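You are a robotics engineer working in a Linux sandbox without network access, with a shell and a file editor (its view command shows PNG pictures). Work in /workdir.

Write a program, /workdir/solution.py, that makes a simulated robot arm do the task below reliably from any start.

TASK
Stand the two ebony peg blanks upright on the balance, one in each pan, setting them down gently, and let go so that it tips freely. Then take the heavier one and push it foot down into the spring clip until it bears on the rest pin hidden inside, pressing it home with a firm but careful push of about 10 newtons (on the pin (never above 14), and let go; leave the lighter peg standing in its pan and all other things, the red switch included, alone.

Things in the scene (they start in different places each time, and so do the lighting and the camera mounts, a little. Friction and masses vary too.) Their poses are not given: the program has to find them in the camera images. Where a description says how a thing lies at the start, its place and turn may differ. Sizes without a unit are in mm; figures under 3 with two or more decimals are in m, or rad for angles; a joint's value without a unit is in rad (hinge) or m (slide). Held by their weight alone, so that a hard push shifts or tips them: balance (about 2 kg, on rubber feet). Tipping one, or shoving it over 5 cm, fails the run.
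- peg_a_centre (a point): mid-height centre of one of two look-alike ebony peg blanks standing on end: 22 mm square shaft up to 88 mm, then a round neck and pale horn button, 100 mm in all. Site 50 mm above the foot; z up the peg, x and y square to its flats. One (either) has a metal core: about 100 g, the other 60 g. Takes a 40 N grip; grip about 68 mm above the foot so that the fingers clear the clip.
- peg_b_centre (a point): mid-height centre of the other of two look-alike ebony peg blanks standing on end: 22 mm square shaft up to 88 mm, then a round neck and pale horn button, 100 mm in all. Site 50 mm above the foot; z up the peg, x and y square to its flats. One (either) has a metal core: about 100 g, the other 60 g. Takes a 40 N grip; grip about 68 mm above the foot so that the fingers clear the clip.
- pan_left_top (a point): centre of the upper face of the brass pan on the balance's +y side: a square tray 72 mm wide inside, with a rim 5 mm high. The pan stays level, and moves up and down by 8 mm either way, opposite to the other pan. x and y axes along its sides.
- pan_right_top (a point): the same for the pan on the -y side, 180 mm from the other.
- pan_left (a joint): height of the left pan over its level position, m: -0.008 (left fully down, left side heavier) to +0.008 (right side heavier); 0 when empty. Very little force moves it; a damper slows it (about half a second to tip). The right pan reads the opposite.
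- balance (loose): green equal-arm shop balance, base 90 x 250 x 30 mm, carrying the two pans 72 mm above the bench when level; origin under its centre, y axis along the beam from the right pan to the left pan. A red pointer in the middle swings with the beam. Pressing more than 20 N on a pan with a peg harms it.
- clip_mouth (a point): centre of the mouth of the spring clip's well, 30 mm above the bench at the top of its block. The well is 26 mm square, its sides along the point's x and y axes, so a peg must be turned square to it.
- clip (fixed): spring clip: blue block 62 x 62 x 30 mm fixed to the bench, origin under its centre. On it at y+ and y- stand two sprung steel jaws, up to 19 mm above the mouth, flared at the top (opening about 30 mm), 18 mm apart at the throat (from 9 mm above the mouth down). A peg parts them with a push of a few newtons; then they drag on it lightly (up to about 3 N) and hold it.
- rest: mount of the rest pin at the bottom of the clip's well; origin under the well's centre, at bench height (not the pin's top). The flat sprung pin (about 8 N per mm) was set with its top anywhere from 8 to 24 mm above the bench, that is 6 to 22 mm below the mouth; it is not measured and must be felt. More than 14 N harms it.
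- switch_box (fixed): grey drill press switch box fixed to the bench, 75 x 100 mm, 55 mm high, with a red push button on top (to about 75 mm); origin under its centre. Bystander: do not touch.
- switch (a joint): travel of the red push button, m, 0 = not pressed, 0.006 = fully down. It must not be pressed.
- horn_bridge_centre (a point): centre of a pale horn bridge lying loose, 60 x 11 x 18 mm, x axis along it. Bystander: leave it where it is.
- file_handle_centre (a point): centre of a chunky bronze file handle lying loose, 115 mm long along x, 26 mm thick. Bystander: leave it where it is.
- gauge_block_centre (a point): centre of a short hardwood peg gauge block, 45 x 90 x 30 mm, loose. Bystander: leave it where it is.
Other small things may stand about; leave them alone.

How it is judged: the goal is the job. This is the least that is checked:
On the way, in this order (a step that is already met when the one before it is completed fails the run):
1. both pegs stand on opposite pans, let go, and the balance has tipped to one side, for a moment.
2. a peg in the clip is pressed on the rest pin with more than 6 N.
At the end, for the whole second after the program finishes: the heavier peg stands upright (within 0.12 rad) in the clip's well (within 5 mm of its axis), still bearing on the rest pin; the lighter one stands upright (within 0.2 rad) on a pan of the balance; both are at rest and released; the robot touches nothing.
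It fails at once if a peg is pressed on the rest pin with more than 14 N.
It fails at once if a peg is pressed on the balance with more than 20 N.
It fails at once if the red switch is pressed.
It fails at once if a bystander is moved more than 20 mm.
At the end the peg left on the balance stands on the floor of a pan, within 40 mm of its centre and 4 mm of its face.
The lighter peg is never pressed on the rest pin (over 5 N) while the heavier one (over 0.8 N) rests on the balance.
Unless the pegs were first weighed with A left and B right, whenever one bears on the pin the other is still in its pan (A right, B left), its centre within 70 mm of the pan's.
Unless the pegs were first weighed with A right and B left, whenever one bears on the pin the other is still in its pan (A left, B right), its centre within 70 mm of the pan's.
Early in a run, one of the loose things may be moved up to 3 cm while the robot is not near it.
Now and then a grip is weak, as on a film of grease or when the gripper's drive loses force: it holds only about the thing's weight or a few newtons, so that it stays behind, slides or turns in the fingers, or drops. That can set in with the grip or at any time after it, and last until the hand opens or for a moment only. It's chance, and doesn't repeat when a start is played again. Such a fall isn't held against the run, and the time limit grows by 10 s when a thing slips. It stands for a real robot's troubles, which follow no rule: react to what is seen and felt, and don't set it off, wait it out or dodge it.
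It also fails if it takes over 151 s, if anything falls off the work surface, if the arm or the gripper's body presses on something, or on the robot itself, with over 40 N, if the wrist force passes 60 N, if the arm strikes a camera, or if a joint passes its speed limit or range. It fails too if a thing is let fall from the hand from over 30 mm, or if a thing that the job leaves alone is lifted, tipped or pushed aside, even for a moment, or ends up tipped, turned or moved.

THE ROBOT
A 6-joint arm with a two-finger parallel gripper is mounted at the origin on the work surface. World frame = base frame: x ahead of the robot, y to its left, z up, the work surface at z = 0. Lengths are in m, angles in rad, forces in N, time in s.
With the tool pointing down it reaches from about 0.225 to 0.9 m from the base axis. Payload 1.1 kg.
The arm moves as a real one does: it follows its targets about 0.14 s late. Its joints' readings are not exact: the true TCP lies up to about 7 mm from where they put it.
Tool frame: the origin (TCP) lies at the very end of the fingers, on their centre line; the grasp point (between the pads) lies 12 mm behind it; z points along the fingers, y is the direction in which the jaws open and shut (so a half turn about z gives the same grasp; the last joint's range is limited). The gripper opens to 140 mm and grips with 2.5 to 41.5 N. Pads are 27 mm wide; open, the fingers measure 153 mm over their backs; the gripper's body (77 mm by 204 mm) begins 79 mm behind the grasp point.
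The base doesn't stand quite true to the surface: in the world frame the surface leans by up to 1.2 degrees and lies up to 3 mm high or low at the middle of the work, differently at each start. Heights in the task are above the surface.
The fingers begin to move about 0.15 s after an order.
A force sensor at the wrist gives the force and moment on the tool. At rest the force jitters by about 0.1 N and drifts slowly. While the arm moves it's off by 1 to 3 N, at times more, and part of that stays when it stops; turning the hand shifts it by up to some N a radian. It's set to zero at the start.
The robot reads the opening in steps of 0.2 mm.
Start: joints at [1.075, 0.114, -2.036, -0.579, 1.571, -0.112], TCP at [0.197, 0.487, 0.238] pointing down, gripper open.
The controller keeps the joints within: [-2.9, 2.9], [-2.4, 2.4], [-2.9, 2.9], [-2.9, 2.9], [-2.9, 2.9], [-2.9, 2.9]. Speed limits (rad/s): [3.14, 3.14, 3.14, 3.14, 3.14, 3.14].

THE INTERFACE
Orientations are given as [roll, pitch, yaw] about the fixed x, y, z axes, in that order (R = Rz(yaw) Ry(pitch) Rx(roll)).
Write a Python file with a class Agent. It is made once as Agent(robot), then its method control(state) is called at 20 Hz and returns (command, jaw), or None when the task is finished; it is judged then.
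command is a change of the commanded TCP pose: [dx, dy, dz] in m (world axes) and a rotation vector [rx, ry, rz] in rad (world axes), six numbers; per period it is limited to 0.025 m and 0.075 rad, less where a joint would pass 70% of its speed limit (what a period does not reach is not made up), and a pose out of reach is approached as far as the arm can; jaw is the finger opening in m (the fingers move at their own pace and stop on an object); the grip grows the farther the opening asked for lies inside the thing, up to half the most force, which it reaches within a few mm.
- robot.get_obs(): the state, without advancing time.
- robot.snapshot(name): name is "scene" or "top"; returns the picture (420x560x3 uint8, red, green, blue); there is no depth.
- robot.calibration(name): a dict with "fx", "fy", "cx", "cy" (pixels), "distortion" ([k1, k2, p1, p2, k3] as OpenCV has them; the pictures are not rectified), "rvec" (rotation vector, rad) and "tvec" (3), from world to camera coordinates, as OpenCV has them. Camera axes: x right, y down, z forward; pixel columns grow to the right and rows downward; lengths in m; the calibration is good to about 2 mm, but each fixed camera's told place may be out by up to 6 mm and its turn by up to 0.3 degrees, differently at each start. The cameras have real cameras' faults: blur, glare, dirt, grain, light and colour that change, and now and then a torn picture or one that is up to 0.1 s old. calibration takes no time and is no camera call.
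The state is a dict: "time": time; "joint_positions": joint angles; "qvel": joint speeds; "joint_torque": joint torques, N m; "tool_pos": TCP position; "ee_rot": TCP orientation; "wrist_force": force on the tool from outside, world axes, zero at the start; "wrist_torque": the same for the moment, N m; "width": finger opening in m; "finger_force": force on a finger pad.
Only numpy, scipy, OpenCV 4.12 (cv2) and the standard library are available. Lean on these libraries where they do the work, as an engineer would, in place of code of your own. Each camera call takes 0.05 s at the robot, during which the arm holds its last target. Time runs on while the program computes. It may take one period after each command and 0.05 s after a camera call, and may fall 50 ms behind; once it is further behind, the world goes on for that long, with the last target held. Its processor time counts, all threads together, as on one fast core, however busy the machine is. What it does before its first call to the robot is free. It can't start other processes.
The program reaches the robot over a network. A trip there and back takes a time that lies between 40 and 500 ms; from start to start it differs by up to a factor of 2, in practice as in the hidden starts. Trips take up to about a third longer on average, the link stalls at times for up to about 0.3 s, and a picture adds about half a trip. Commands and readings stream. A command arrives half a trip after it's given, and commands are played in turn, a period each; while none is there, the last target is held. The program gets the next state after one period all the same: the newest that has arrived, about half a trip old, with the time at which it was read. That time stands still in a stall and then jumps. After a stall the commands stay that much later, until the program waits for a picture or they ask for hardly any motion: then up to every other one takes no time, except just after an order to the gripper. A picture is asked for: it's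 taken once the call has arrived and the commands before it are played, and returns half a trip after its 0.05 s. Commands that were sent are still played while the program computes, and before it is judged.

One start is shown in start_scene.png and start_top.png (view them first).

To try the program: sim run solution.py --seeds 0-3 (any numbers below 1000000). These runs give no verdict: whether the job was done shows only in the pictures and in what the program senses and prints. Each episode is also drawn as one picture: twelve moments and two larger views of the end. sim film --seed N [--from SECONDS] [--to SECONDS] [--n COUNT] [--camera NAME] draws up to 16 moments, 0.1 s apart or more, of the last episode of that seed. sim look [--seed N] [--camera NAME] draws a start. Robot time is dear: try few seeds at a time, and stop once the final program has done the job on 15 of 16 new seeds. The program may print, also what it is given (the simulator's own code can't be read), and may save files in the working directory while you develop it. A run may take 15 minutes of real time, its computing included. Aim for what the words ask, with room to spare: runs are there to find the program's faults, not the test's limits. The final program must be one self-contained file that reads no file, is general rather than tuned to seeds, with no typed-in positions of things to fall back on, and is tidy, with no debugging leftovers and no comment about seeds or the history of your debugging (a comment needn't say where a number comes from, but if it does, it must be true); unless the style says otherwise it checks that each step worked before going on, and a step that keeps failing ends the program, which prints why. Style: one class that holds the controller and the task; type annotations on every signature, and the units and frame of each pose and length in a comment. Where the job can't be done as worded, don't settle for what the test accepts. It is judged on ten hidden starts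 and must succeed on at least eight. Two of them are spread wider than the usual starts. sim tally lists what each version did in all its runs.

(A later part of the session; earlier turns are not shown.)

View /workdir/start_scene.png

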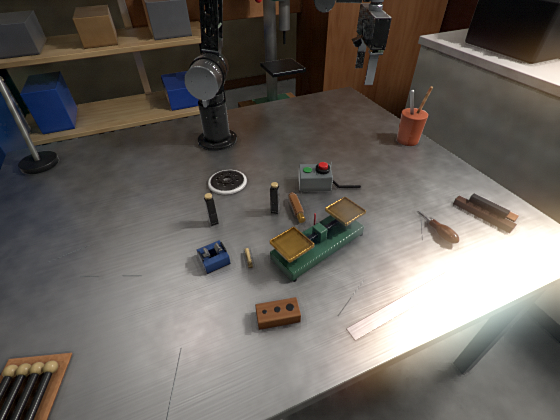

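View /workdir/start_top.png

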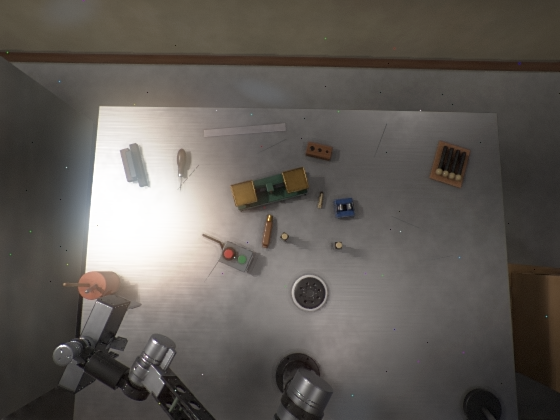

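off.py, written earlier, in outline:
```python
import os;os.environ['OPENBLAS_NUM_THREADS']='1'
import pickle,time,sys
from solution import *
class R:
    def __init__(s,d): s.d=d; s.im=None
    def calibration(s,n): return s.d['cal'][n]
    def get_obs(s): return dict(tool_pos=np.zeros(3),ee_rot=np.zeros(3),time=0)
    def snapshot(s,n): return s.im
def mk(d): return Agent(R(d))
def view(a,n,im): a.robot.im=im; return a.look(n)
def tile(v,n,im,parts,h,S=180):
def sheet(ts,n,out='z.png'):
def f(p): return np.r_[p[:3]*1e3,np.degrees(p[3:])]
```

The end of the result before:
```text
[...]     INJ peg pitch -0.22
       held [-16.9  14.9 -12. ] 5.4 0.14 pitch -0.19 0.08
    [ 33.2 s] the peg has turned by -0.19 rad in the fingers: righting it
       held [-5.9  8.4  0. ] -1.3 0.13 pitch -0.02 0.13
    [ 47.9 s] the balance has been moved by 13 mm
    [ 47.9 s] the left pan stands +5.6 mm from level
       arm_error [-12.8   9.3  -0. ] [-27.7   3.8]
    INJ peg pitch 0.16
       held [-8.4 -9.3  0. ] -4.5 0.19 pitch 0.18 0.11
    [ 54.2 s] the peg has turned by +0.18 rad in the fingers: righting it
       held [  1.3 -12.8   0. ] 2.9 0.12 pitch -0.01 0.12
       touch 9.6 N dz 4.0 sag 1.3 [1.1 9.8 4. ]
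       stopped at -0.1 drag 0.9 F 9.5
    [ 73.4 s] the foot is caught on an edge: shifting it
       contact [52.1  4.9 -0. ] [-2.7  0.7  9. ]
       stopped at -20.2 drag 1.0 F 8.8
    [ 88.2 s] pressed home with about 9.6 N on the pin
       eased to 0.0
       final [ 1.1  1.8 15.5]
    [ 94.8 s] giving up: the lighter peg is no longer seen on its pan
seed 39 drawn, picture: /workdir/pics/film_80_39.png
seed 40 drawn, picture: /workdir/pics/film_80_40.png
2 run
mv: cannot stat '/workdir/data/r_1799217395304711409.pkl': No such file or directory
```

```bash
cd /workdir; python3 - <<'E'
from off import *
d,a,Vs=load(40); ts=[]
for p in d['pics'][3:]:
    ts.append(tile(a,p[0],p[1],a.pans_model(a.balance[p[0]]+[0,0,.05,0]),70 if p[0]=='scene' else 50,380))
sheet(ts,5)
E
```

View /workdir/z.png

View /workdir/pics/film_80_39.png

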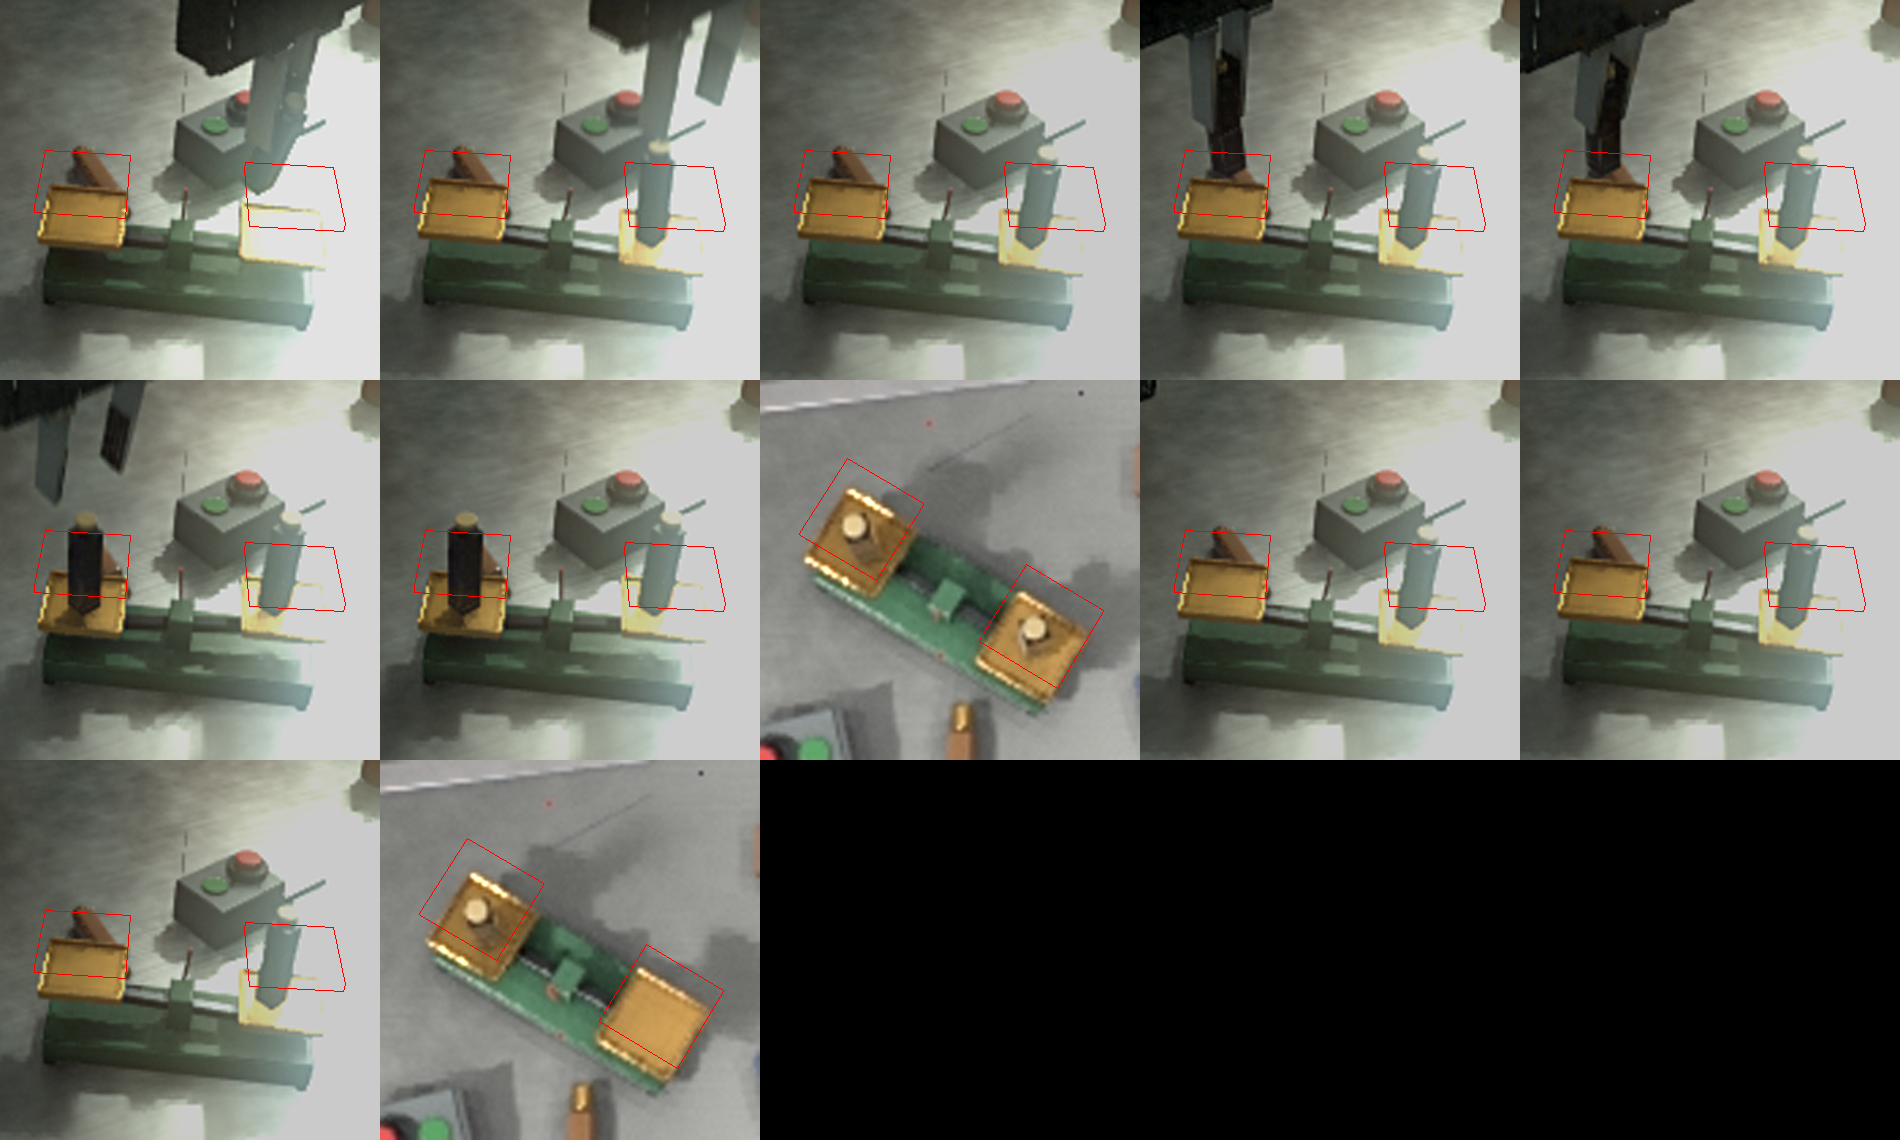

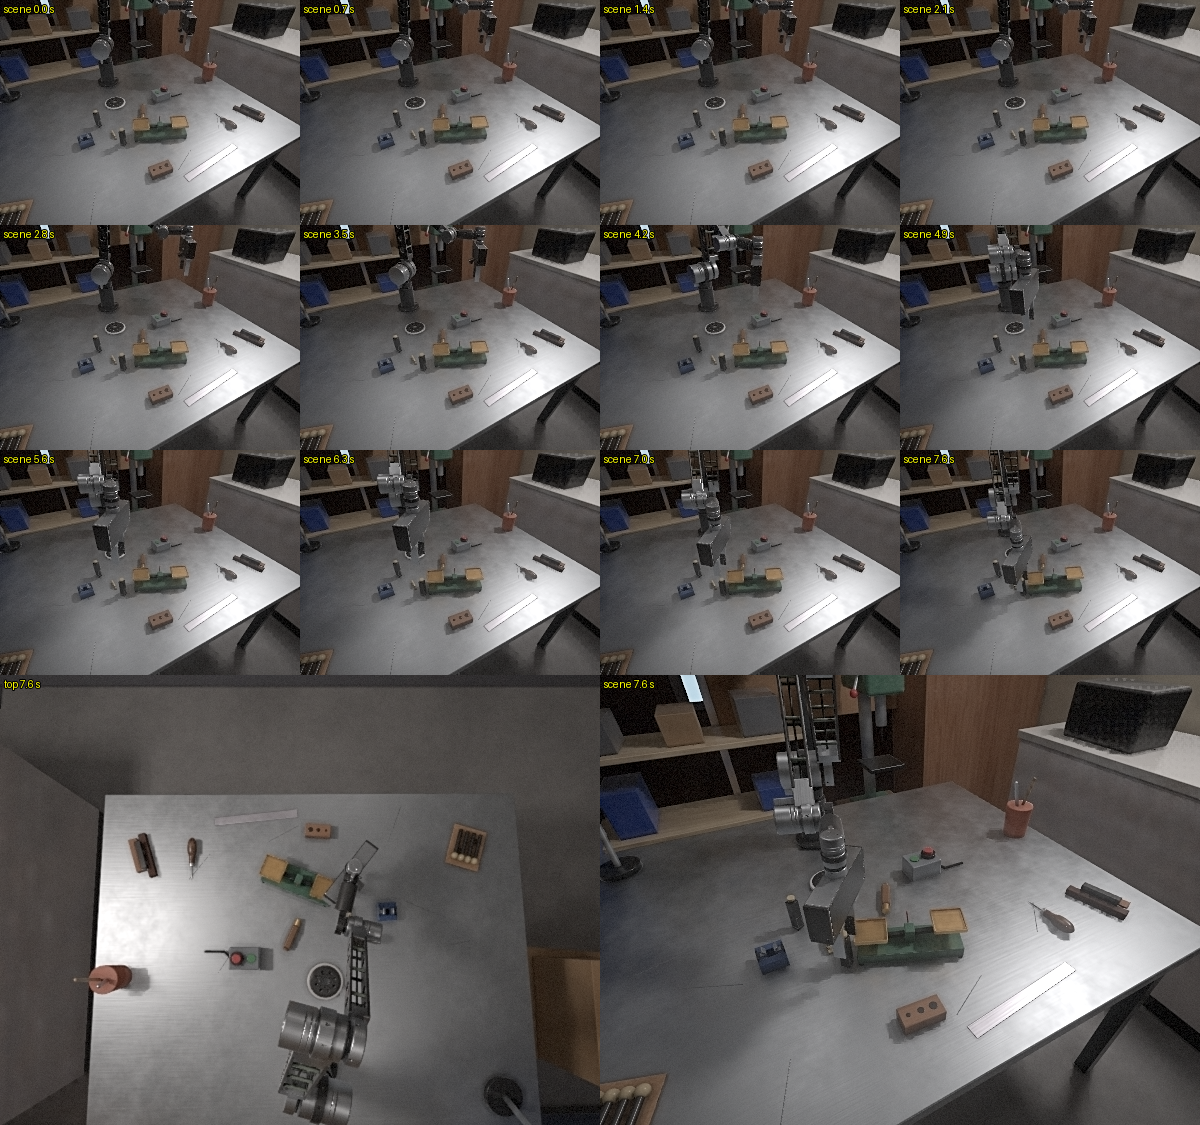

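```bash
cd /workdir; cp $(sim film --seed 39 --from 5.2 --to 7.6 --n 4 --camera scene | awk '{print $2}') z.png; python3 - <<'E'
from off import *
d=pickle.load(open('data/s39.pkl','rb')); a=mk(d); a.robot.snapshot=lambda n:d[n][0]; list(a.survey())
p=a.loose.pop(0); y=a.grip_yaw(p); print(y,[a.finger_room(p['top'][:3],y+k) for k in(0,np.pi/2)],a.pan_centre(-1),a.switch[0][1].mean(0))
im=cv2.imread('z.png');print(im.shape);cv2.imwrite('z.png',cv2.resize(im,None,fx=1.7,fy=1.7,interpolation=2))
E
```

View /workdir/z.png

```text
   cand 20.93 0.10 0.07 [ 600.1 -105.6    0.    47.1] [ 606.2 -101.1    0.    52.6]
   cand 13.11 0.14 0.08 [ 424.  -177.     0.    10.4] [ 436.2 -172.8    0.    16.9]
   discord [ 7.7 -1.   0.  -0.8]
0.8836862713083826 [0.021195779476872775, 0.009005121219031138] [ 0.6 -0.   0.1] [0.4 0.3 0. ]
(900, 1200, 3)
```

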